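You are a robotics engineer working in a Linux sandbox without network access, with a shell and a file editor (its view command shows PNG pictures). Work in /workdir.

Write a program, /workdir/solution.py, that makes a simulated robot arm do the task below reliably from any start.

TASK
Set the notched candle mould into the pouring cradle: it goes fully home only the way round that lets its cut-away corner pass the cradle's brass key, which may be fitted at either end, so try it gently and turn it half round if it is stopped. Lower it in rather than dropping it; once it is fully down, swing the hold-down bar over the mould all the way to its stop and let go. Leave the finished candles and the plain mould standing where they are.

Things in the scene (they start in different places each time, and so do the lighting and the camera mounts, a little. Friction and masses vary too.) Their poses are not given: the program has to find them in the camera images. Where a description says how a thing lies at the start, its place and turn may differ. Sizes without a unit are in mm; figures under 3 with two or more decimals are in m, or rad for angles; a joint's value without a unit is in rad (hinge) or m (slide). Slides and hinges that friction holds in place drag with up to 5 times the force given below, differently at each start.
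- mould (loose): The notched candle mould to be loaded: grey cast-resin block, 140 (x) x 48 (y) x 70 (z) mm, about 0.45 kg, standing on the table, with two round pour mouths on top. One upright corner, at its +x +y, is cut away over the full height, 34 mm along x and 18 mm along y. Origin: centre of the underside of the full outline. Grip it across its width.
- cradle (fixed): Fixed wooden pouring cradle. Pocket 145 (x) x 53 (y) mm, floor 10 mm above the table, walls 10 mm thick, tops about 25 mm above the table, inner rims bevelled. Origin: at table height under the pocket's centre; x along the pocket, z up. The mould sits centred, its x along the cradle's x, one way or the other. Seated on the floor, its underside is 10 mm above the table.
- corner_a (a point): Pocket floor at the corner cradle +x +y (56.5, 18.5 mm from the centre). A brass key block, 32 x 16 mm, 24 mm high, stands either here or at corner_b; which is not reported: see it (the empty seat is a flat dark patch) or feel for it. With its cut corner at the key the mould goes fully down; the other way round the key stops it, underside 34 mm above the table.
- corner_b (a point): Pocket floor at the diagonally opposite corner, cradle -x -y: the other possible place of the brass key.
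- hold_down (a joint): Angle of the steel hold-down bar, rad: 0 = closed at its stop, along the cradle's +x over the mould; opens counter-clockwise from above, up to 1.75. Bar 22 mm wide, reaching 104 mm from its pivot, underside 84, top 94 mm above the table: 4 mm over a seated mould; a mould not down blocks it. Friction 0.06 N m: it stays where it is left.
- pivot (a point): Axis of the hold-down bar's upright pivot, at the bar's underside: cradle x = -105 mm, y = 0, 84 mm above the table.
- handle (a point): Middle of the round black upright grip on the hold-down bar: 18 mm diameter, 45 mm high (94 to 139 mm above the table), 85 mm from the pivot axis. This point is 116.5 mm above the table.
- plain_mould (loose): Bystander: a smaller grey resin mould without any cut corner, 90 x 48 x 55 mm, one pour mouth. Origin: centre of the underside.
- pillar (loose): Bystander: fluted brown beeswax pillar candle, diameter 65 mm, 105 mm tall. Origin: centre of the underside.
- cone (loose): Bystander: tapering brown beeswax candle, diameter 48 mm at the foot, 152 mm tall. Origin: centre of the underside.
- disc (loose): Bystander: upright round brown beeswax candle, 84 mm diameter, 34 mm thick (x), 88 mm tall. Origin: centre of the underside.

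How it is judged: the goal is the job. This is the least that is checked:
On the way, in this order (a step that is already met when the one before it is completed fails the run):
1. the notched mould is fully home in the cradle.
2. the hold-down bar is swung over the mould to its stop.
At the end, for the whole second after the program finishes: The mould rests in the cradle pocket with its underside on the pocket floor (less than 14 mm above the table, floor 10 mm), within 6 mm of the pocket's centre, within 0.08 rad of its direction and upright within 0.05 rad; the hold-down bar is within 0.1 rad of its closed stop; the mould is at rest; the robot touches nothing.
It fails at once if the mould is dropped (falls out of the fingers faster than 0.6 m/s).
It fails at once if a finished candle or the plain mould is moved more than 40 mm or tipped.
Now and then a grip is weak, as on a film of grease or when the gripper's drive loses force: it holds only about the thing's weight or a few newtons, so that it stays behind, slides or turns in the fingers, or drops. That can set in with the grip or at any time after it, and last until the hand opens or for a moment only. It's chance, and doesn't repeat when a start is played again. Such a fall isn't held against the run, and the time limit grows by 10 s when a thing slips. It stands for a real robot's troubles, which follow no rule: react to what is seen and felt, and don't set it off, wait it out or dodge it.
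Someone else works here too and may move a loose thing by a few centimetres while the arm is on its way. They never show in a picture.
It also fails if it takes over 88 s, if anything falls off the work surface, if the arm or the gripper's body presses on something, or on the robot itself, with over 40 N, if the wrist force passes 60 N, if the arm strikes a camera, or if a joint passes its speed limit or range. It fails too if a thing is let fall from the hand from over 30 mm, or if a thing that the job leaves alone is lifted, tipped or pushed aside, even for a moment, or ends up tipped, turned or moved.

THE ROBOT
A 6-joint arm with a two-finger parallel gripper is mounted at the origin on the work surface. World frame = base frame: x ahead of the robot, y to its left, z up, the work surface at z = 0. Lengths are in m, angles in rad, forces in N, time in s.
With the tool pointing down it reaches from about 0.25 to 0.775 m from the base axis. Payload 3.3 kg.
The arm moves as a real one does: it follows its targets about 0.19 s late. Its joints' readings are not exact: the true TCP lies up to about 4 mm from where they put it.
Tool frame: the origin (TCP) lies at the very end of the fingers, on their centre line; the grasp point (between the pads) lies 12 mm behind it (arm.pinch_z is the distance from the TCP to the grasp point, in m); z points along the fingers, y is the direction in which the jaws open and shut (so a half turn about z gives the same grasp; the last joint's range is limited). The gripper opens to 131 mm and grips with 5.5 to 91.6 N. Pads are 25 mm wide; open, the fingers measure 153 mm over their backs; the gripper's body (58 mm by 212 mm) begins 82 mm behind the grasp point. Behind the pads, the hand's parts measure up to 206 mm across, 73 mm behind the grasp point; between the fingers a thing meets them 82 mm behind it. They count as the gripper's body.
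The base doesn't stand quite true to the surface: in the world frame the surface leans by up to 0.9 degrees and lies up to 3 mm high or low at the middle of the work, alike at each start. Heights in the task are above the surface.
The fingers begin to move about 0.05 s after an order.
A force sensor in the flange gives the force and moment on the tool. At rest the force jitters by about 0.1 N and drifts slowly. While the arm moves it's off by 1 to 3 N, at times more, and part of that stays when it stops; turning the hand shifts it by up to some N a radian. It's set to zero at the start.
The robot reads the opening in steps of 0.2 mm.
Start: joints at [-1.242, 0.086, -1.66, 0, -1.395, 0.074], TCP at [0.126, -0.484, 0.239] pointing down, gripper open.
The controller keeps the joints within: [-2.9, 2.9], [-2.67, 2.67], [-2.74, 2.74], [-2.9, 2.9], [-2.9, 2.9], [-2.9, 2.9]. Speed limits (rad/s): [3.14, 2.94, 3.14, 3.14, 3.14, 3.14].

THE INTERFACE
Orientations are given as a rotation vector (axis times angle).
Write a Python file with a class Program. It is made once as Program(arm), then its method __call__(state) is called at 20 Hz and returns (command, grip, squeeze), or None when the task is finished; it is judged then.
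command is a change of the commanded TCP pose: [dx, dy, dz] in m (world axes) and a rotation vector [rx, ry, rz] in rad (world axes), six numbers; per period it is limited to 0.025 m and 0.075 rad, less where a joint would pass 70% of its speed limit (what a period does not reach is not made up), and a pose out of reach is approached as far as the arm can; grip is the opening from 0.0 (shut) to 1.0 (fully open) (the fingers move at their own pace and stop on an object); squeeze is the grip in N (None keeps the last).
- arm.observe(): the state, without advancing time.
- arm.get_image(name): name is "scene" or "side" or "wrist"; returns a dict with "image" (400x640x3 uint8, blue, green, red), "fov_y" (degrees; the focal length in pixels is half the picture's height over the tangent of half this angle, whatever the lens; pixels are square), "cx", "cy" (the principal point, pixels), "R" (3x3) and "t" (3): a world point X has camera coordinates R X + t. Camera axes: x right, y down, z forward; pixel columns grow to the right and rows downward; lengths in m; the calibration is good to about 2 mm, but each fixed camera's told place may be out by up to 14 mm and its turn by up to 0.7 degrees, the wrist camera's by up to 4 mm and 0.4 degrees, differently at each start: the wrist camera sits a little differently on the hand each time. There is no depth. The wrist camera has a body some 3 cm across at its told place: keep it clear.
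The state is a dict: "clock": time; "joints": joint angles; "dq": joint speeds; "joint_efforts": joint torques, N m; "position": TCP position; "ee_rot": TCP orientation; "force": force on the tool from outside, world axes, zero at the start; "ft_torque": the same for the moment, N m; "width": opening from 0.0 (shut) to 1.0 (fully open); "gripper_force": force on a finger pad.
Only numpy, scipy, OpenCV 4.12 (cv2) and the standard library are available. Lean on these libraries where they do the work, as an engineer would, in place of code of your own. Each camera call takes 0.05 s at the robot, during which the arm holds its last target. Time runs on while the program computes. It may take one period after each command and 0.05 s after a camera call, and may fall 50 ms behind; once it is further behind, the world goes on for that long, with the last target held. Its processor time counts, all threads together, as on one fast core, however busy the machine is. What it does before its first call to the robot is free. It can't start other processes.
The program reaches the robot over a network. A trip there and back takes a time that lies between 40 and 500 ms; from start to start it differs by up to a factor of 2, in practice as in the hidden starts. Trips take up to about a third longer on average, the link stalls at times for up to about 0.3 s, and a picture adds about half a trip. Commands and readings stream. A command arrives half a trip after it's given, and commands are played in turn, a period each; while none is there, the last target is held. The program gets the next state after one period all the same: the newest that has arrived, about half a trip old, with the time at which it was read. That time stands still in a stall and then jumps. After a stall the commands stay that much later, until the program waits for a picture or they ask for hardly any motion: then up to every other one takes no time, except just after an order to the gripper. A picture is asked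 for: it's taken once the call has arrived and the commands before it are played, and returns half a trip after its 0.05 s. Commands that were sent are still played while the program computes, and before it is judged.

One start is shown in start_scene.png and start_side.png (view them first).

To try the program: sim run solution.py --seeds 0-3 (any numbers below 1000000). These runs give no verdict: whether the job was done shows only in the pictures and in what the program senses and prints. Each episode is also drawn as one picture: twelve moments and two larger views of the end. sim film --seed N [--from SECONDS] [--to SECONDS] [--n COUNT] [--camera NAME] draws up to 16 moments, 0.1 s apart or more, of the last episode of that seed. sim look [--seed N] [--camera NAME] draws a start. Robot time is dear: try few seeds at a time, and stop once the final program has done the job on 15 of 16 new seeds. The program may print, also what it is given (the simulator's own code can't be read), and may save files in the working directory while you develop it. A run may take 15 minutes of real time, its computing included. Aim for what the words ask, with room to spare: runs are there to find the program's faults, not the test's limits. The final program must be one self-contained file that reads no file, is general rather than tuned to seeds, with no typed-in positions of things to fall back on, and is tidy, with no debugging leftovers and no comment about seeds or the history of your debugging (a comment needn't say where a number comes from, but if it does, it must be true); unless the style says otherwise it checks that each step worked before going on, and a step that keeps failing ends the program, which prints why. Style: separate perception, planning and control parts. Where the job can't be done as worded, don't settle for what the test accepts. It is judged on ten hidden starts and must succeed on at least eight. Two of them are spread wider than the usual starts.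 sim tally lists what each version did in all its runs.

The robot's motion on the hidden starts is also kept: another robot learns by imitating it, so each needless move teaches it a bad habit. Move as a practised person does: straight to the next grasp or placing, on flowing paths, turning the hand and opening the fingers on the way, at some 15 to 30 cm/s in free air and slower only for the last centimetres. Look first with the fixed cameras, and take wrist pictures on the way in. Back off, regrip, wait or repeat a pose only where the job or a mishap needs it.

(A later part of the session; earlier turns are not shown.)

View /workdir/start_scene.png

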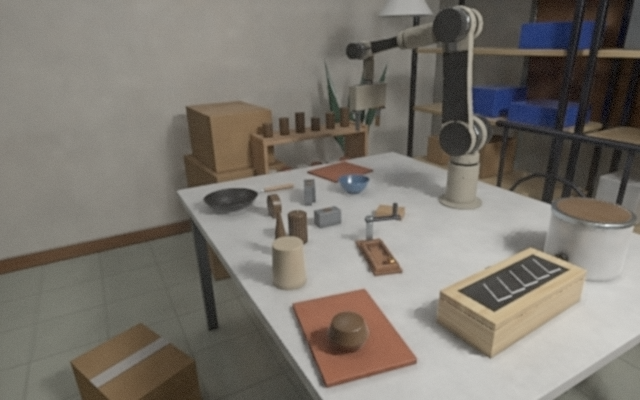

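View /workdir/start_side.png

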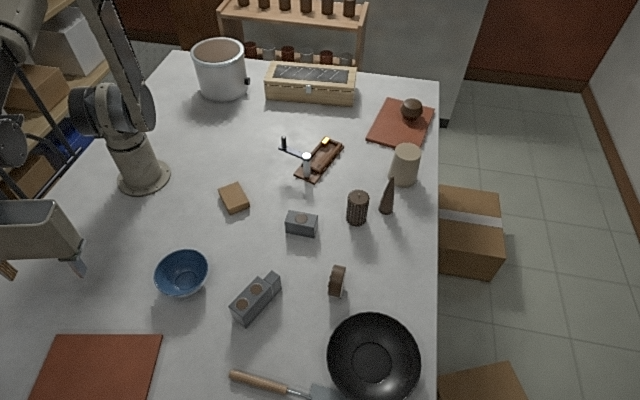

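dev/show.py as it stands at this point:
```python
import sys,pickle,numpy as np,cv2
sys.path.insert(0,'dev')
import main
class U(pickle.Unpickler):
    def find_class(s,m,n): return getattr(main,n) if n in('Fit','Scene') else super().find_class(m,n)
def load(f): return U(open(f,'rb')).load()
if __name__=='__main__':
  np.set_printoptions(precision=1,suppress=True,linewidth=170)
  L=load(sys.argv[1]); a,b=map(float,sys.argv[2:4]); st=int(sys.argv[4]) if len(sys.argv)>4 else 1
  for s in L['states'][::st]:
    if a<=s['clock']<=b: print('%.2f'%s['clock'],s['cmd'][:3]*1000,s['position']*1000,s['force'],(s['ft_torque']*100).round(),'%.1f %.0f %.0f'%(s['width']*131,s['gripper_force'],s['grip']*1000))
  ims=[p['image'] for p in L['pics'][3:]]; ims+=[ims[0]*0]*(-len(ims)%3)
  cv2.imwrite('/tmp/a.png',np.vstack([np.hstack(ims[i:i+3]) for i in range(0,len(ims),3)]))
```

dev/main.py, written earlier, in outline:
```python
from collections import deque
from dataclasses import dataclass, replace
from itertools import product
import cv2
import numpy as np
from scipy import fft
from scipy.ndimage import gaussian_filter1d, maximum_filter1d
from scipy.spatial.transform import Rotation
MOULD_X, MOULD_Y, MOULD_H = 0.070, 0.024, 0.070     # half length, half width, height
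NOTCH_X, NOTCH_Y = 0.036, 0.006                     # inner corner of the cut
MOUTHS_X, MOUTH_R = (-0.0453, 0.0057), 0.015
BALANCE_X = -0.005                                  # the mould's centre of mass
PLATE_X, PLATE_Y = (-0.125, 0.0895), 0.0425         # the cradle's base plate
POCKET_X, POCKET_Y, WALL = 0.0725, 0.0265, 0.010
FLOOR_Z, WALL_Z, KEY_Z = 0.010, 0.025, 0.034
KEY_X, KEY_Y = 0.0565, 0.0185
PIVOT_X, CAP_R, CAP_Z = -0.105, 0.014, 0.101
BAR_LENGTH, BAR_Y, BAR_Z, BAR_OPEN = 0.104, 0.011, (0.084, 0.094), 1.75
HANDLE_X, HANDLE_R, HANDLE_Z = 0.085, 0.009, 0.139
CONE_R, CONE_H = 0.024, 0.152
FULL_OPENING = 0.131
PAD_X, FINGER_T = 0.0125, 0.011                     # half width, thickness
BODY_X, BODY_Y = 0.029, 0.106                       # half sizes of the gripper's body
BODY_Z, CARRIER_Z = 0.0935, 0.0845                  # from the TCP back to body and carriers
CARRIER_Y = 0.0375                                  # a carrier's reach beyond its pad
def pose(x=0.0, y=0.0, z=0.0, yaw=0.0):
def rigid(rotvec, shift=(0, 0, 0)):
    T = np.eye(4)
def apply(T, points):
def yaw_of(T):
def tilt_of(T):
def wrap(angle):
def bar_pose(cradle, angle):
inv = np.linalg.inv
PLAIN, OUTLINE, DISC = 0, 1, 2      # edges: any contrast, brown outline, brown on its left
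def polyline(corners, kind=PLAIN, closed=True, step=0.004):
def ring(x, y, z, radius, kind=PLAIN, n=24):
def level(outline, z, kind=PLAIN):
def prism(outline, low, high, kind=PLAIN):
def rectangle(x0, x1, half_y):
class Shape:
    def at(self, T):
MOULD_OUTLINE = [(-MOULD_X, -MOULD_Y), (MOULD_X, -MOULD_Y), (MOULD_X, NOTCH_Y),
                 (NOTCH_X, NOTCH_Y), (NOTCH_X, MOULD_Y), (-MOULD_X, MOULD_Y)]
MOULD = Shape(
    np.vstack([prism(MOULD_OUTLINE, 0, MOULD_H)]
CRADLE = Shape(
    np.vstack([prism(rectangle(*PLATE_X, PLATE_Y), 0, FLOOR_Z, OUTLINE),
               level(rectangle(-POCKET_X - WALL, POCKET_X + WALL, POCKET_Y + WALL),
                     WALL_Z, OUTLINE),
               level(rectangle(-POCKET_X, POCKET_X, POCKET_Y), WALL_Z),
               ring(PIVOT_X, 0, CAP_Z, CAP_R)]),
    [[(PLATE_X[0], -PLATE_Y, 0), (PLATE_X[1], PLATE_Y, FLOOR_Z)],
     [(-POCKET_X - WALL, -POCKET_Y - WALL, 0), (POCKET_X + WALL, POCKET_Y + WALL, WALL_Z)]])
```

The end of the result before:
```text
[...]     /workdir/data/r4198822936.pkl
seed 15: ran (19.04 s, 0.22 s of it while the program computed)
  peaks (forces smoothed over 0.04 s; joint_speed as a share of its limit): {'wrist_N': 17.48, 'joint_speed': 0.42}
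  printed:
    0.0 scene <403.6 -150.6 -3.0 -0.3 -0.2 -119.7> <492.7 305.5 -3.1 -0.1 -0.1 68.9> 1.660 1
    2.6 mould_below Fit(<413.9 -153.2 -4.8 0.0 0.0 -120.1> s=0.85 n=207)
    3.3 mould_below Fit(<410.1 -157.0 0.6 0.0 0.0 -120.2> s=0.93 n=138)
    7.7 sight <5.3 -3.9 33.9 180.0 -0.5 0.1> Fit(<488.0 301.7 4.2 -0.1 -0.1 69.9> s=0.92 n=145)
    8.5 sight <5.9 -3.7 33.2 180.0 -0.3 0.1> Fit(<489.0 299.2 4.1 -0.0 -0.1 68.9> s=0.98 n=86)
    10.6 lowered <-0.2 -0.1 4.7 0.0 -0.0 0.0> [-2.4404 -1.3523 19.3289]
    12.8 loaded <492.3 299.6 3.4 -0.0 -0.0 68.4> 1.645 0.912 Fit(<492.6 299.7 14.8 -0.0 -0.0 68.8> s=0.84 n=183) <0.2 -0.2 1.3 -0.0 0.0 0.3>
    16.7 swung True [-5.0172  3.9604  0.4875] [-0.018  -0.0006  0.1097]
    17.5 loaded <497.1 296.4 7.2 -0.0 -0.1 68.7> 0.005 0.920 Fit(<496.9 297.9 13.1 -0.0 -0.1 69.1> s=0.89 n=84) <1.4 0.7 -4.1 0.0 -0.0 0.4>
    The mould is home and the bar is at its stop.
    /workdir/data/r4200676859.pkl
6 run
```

```bash
cd /workdir; cat > dev/ov.py <<'E'
import sys; sys.path.insert(0,'dev')
from show import *
from main import *
def draw(im,v,shape,T,col,sc,solids=()):
    m=EdgeMatcher(v,shape,T,solids)
    for p in v.project(apply(T,m.edges[:,:3])): cv2.circle(im,tuple(((p+.5)*sc-.5).round().astype(int)),1,col,-1)
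out=[]
for f in sys.argv[1:]:
    L=load(f'data/r{f}.pkl'); ims={}
    for t,n,a in L['trace']:
        if a[0] in('mould_in_hand','sight','mould_in_hand wide'):
            p=L['pics'][n-1]; v=View(p); im=ims.setdefault(n,cv2.resize(p['image'],None,fx=2,fy=2,interpolation=cv2.INTER_CUBIC))
            if a[0]!='sight': M=a[1].pose; draw(im,v,MOULD,M,(0,255,0),2)
            else: draw(im,v,CRADLE,a[2].pose,(255,255,0),2,MOULD.at(M))
    out+=[i[:620,300:780] for i in ims.values()]
out+=[out[0]*0]*(-len(out)%4)
cv2.imwrite('/tmp/a.png',np.vstack([np.hstack(out[i:i+4]) for i in range(0,len(out),4)]))
E
python3 dev/ov.py 4198822936 4200676859 4189584660 4187608336 4188639922
```

View /tmp/a.png

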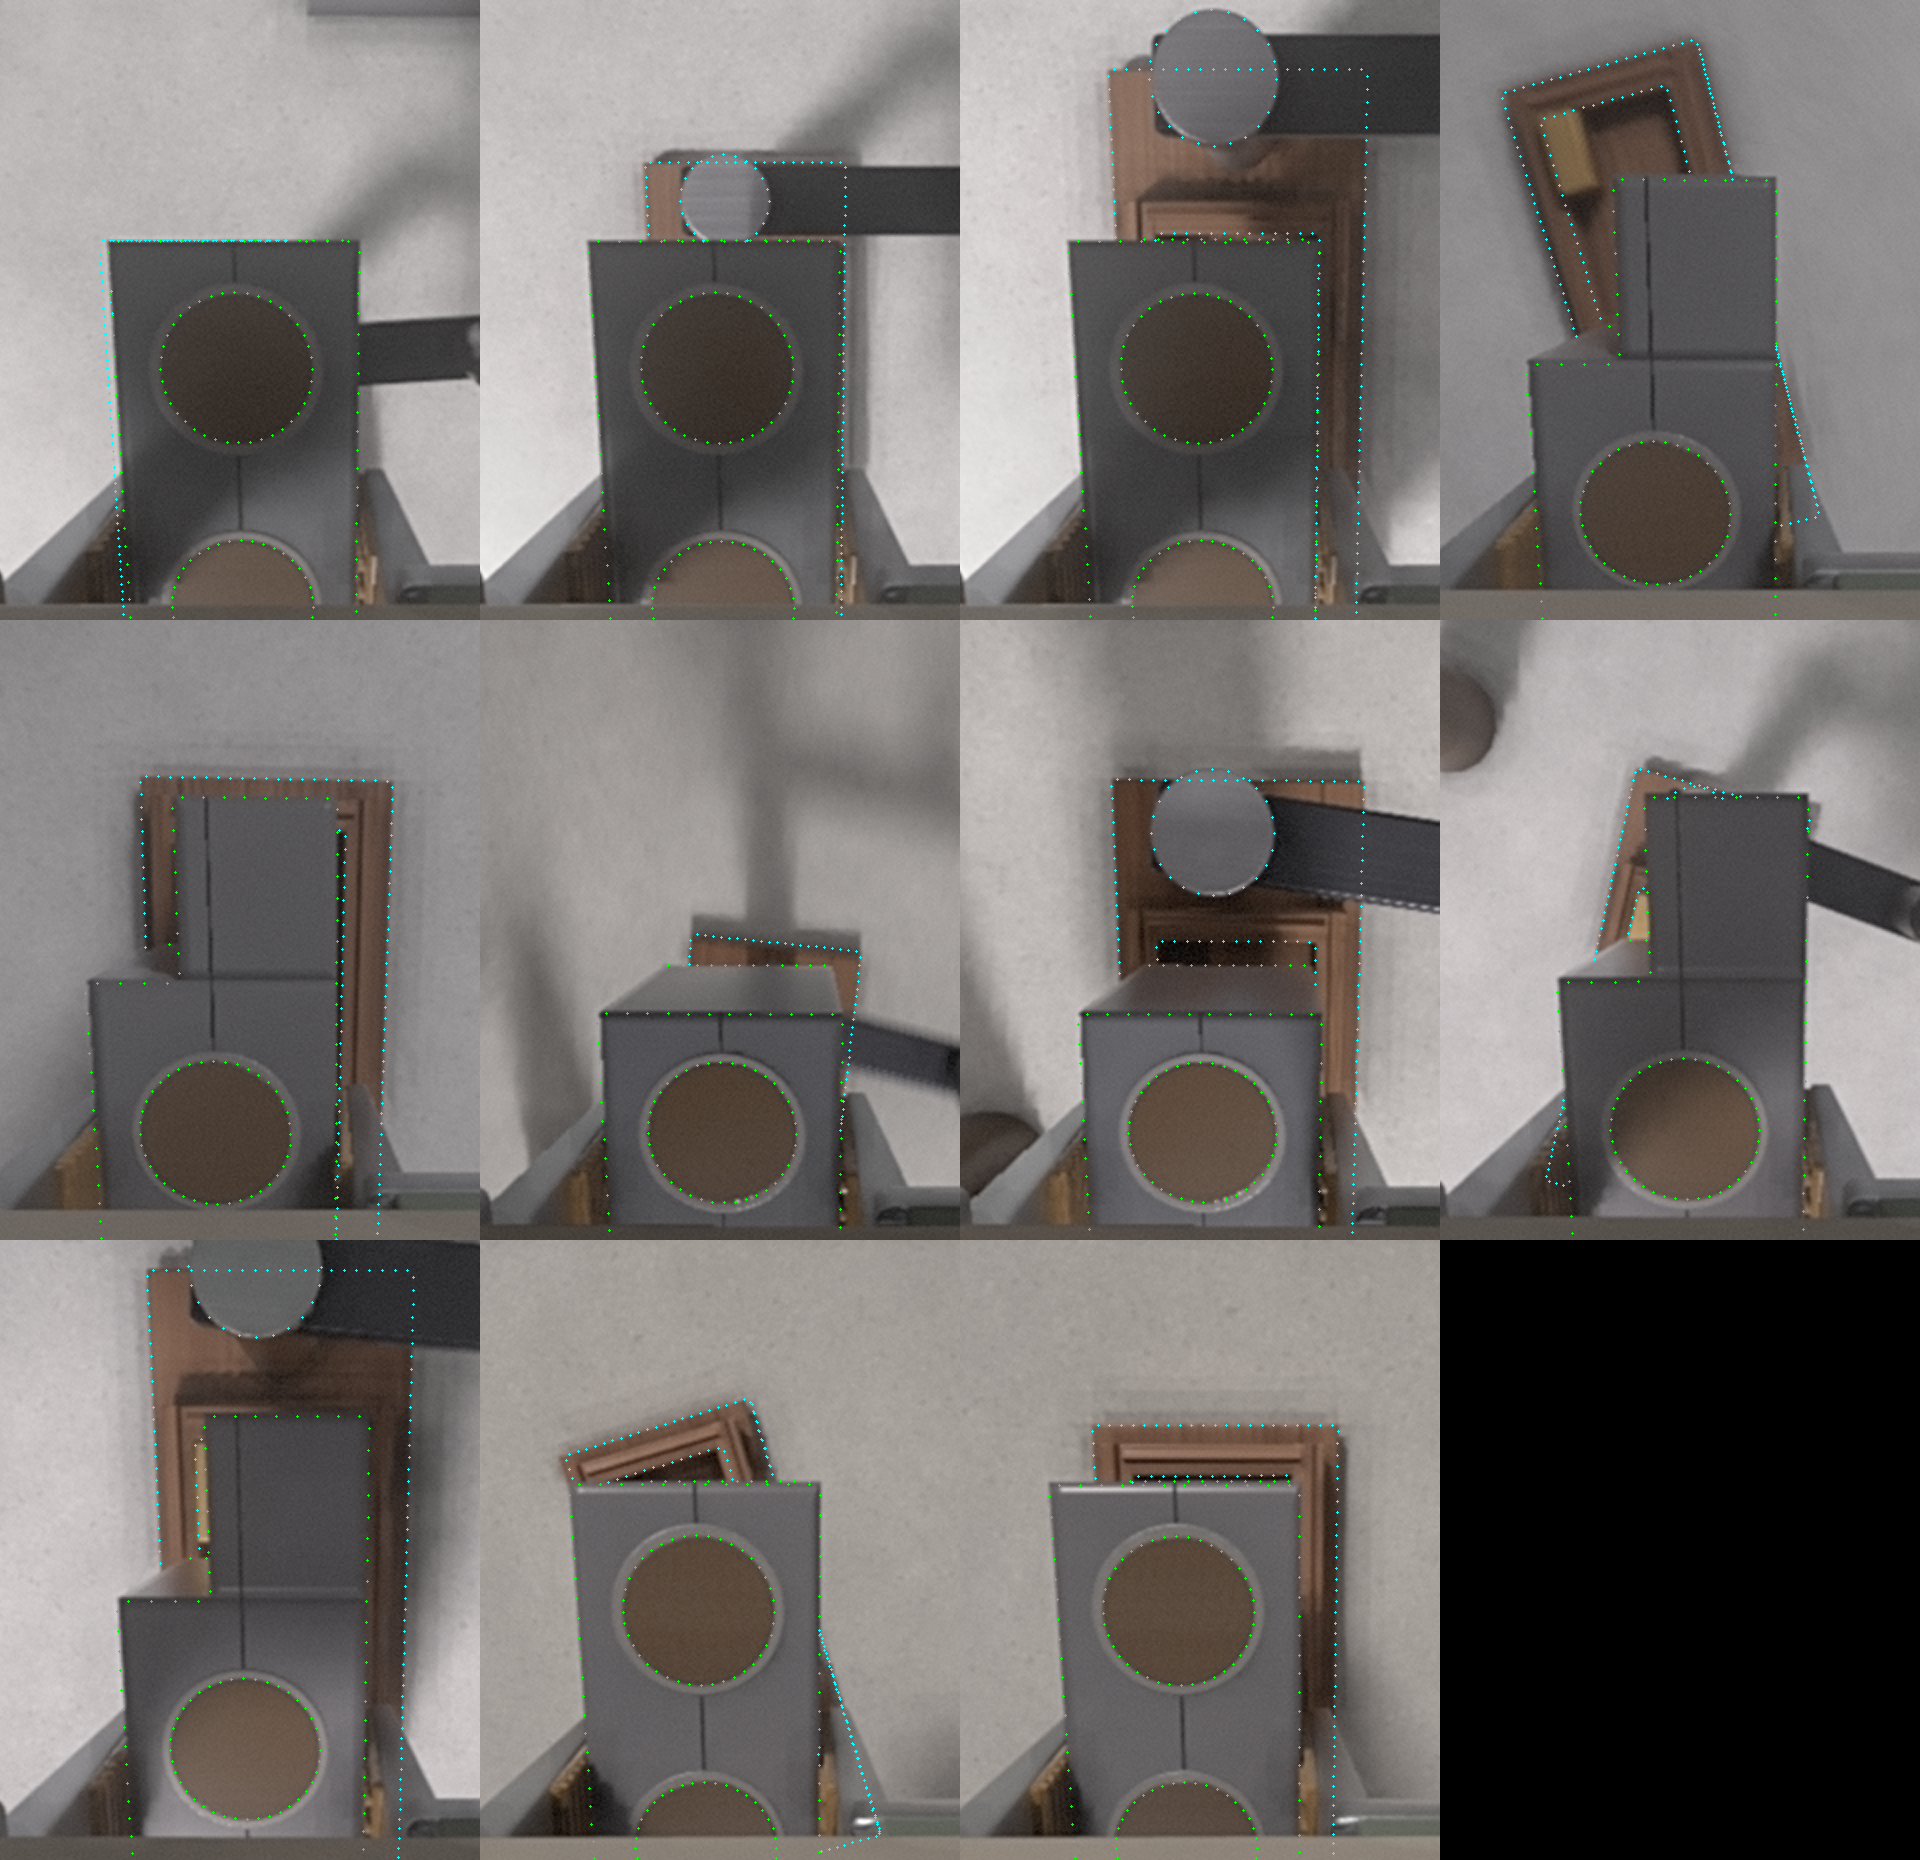

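```bash
cd /workdir; cat > dev/cal.py <<'E'
import sys,glob; sys.path.insert(0,'dev')
from show import *
from main import *
import main
np.set_printoptions(precision=1,suppress=True,linewidth=170)
def mk(n,r,zt,bottom=True):
    e=[level(MOULD_OUTLINE,zt)]+([level(MOULD_OUTLINE,0)] if bottom else [])+[ring(x,0,MOULD_H,r,DISC,n) for x in MOUTHS_X]
    return Shape(np.vstack(e),[[b[0],(b[1][0],b[1][1],zt)] for b in MOULD.boxes])
V={'cur':MOULD,'m':Shape(np.vstack([ring(x,0,MOULD_H,.015,DISC,60) for x in MOUTHS_X]),MOULD.boxes),'80':mk(80,.015,.069),'80t':mk(80,.015,.069,False)}
for f in sorted(glob.glob('data/r*.pkl')):
    L=load(f); T=L['trace']
    g=lambda k:[(n,a) for t,n,a in T if a[0]==k]
    (n,a),(_,b)=g('mould_in_hand')[-1],g('sight')[-1]
    v=View(L['pics'][n-1]); tool=a[1].pose@inv(b[1]); v.solids=hand_shape(.048).at(tool); res=g('lowered')[-1][1][1][2,3]
    r=[(best_fit(v,s,[a[1].pose],(.005,.005,.004,.001,.02 if k!='m' else .001,.004)).pose[2,3]-a[1].pose[2,3]+res)*1000 for k,s in V.items()]
    mb=[]
    for n2,a2 in g('mould_below'):
        v=View(L['pics'][n2-1]); v.solids=hand_shape(.072).at(v.pose@inv(View(L['pics'][n-1]).pose)@tool)
        mb+=[best_fit(v,s,[a2[1].pose],Eyes.FROM_WRIST,span=(.004,.004,.009)).pose[2,3]*1000 for s in V.values()]
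    c=g('survey')[0][1][1]; C=b[2].pose
    print(f[-8:-4],np.array(r),np.array(mb),np.array([x[1][2].pose[2,3] for x in g('sight')]+[x[1][1][2,3] for x in g('loaded')])*1000,(c[0].pose-C)[:2,3]*1000,(c[1].pose-C)[:2,3]*1000)
E
python3 dev/cal.py; python3 - <<'E'
import sys; sys.path.insert(0,'/workdir/dev')
from show import *
for f,t in(('4110044194',3.2),('4109360222',2.2),('4187608336',2.9)):
    L=load(f'/workdir/data/r{f}.pkl'); m=[a for _,_,a in L['trace'] if a[0]=='scene'][0][1][:3,3]
    c=np.array([s['clock'] for s in L['states']]);p=np.array([s['position'] for s in L['states']])
    for dt in(0,-.2):
      q=np.array([np.interp(t+dt,c,x) for x in p.T]);print(t+dt,q-m,np.linalg.norm(q-m))
E
```

```text
4504 [-0.4 -0.7 -0.3 -0.5] [-0.7 -1.3 -0.5  0.7  2.2  0.7  1.8  1.9] [2.8 5.1 3.1 2.3] [ 8.2 -4.6] [19.3  7.1]
0222 [ 0.2  0.   0.1 -0.7] [-1.8  0.5  0.2  1.   2.8  2.2  2.6  2.8] [6.  7.8 7.2 6.4] [13.  -7.7] [-0.5 -7.3]
4194 [2.  2.4 2.4 2.4] [ 1.8 -2.7  1.1  1.3  2.2  0.   2.2  2.1] [1.  3.1 2.2 3.5] [14.  11.4] [ 2.2 12. ]
8336 [2.1 2.2 2.1 2.1] [-0.1 -0.7  0.1  0.2  1.1  2.3  1.5  1.6] [1.2 5.9 5.7 5.1] [-5.4  7.8] [-10.2  -5.1]
9190 [ 1.  -0.3  0.2 -0.1] [4.5 1.3 3.2 3.6 5.2 3.3 4.8 4.7] [4.6 6.3 6.4 6.2] [-14.2   7.2] [ 1.1 -1. ]
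9922 [0.8 0.6 0.8 0.4] [ 1.1 -2.7 -1.1 -0.8  1.  -0.7  0.8  0.8] [-0.5  0.4  1.7  0.9] [-2.3 28.2] [ 1.7 11.9]
4660 [1.8 2.6 2.5 2.8] [-3.1 -6.6 -5.1 -6.1 -1.4 -2.7 -1.3 -1.4] [ 1.6  1.5 -0.1  3.7] [2.9 1.6] [ -4.  -24.8]
2936 [-0.3 -1.  -0.9 -1. ] [ 1.6 -0.9  0.6  0.8  1.8  0.3  1.5  1.7] [-2.2 -0.3  3.7  4.   2.7] [  0.1 -12.3] [9.3 9.2]
6859 [4.7 4.2 4.7 4.7] [-5.  -5.5 -5.1 -4.7  1.7  1.5  1.4  2.2] [4.2 4.1 3.4 7.2] [3.7 6.3] [-0.2  6.5]
3.2 [-0.02524289 -0.02354698  0.20460078] 0.2074925103169916
3.0 [-0.05401649 -0.05594057  0.22165662] 0.2349016538307818
2.2 [-0.15013268 -0.12056117  0.24002978] 0.3077159594881282
2.0 [-0.1934898  -0.1548234   0.24110259] 0.34574419510359017
2.9 [-0.09280335 -0.13103991  0.22887475] 0.27958463693039903
2.6999999999999997 [-0.12046769 -0.1733282   0.23381787] 0.3150014689141409
```

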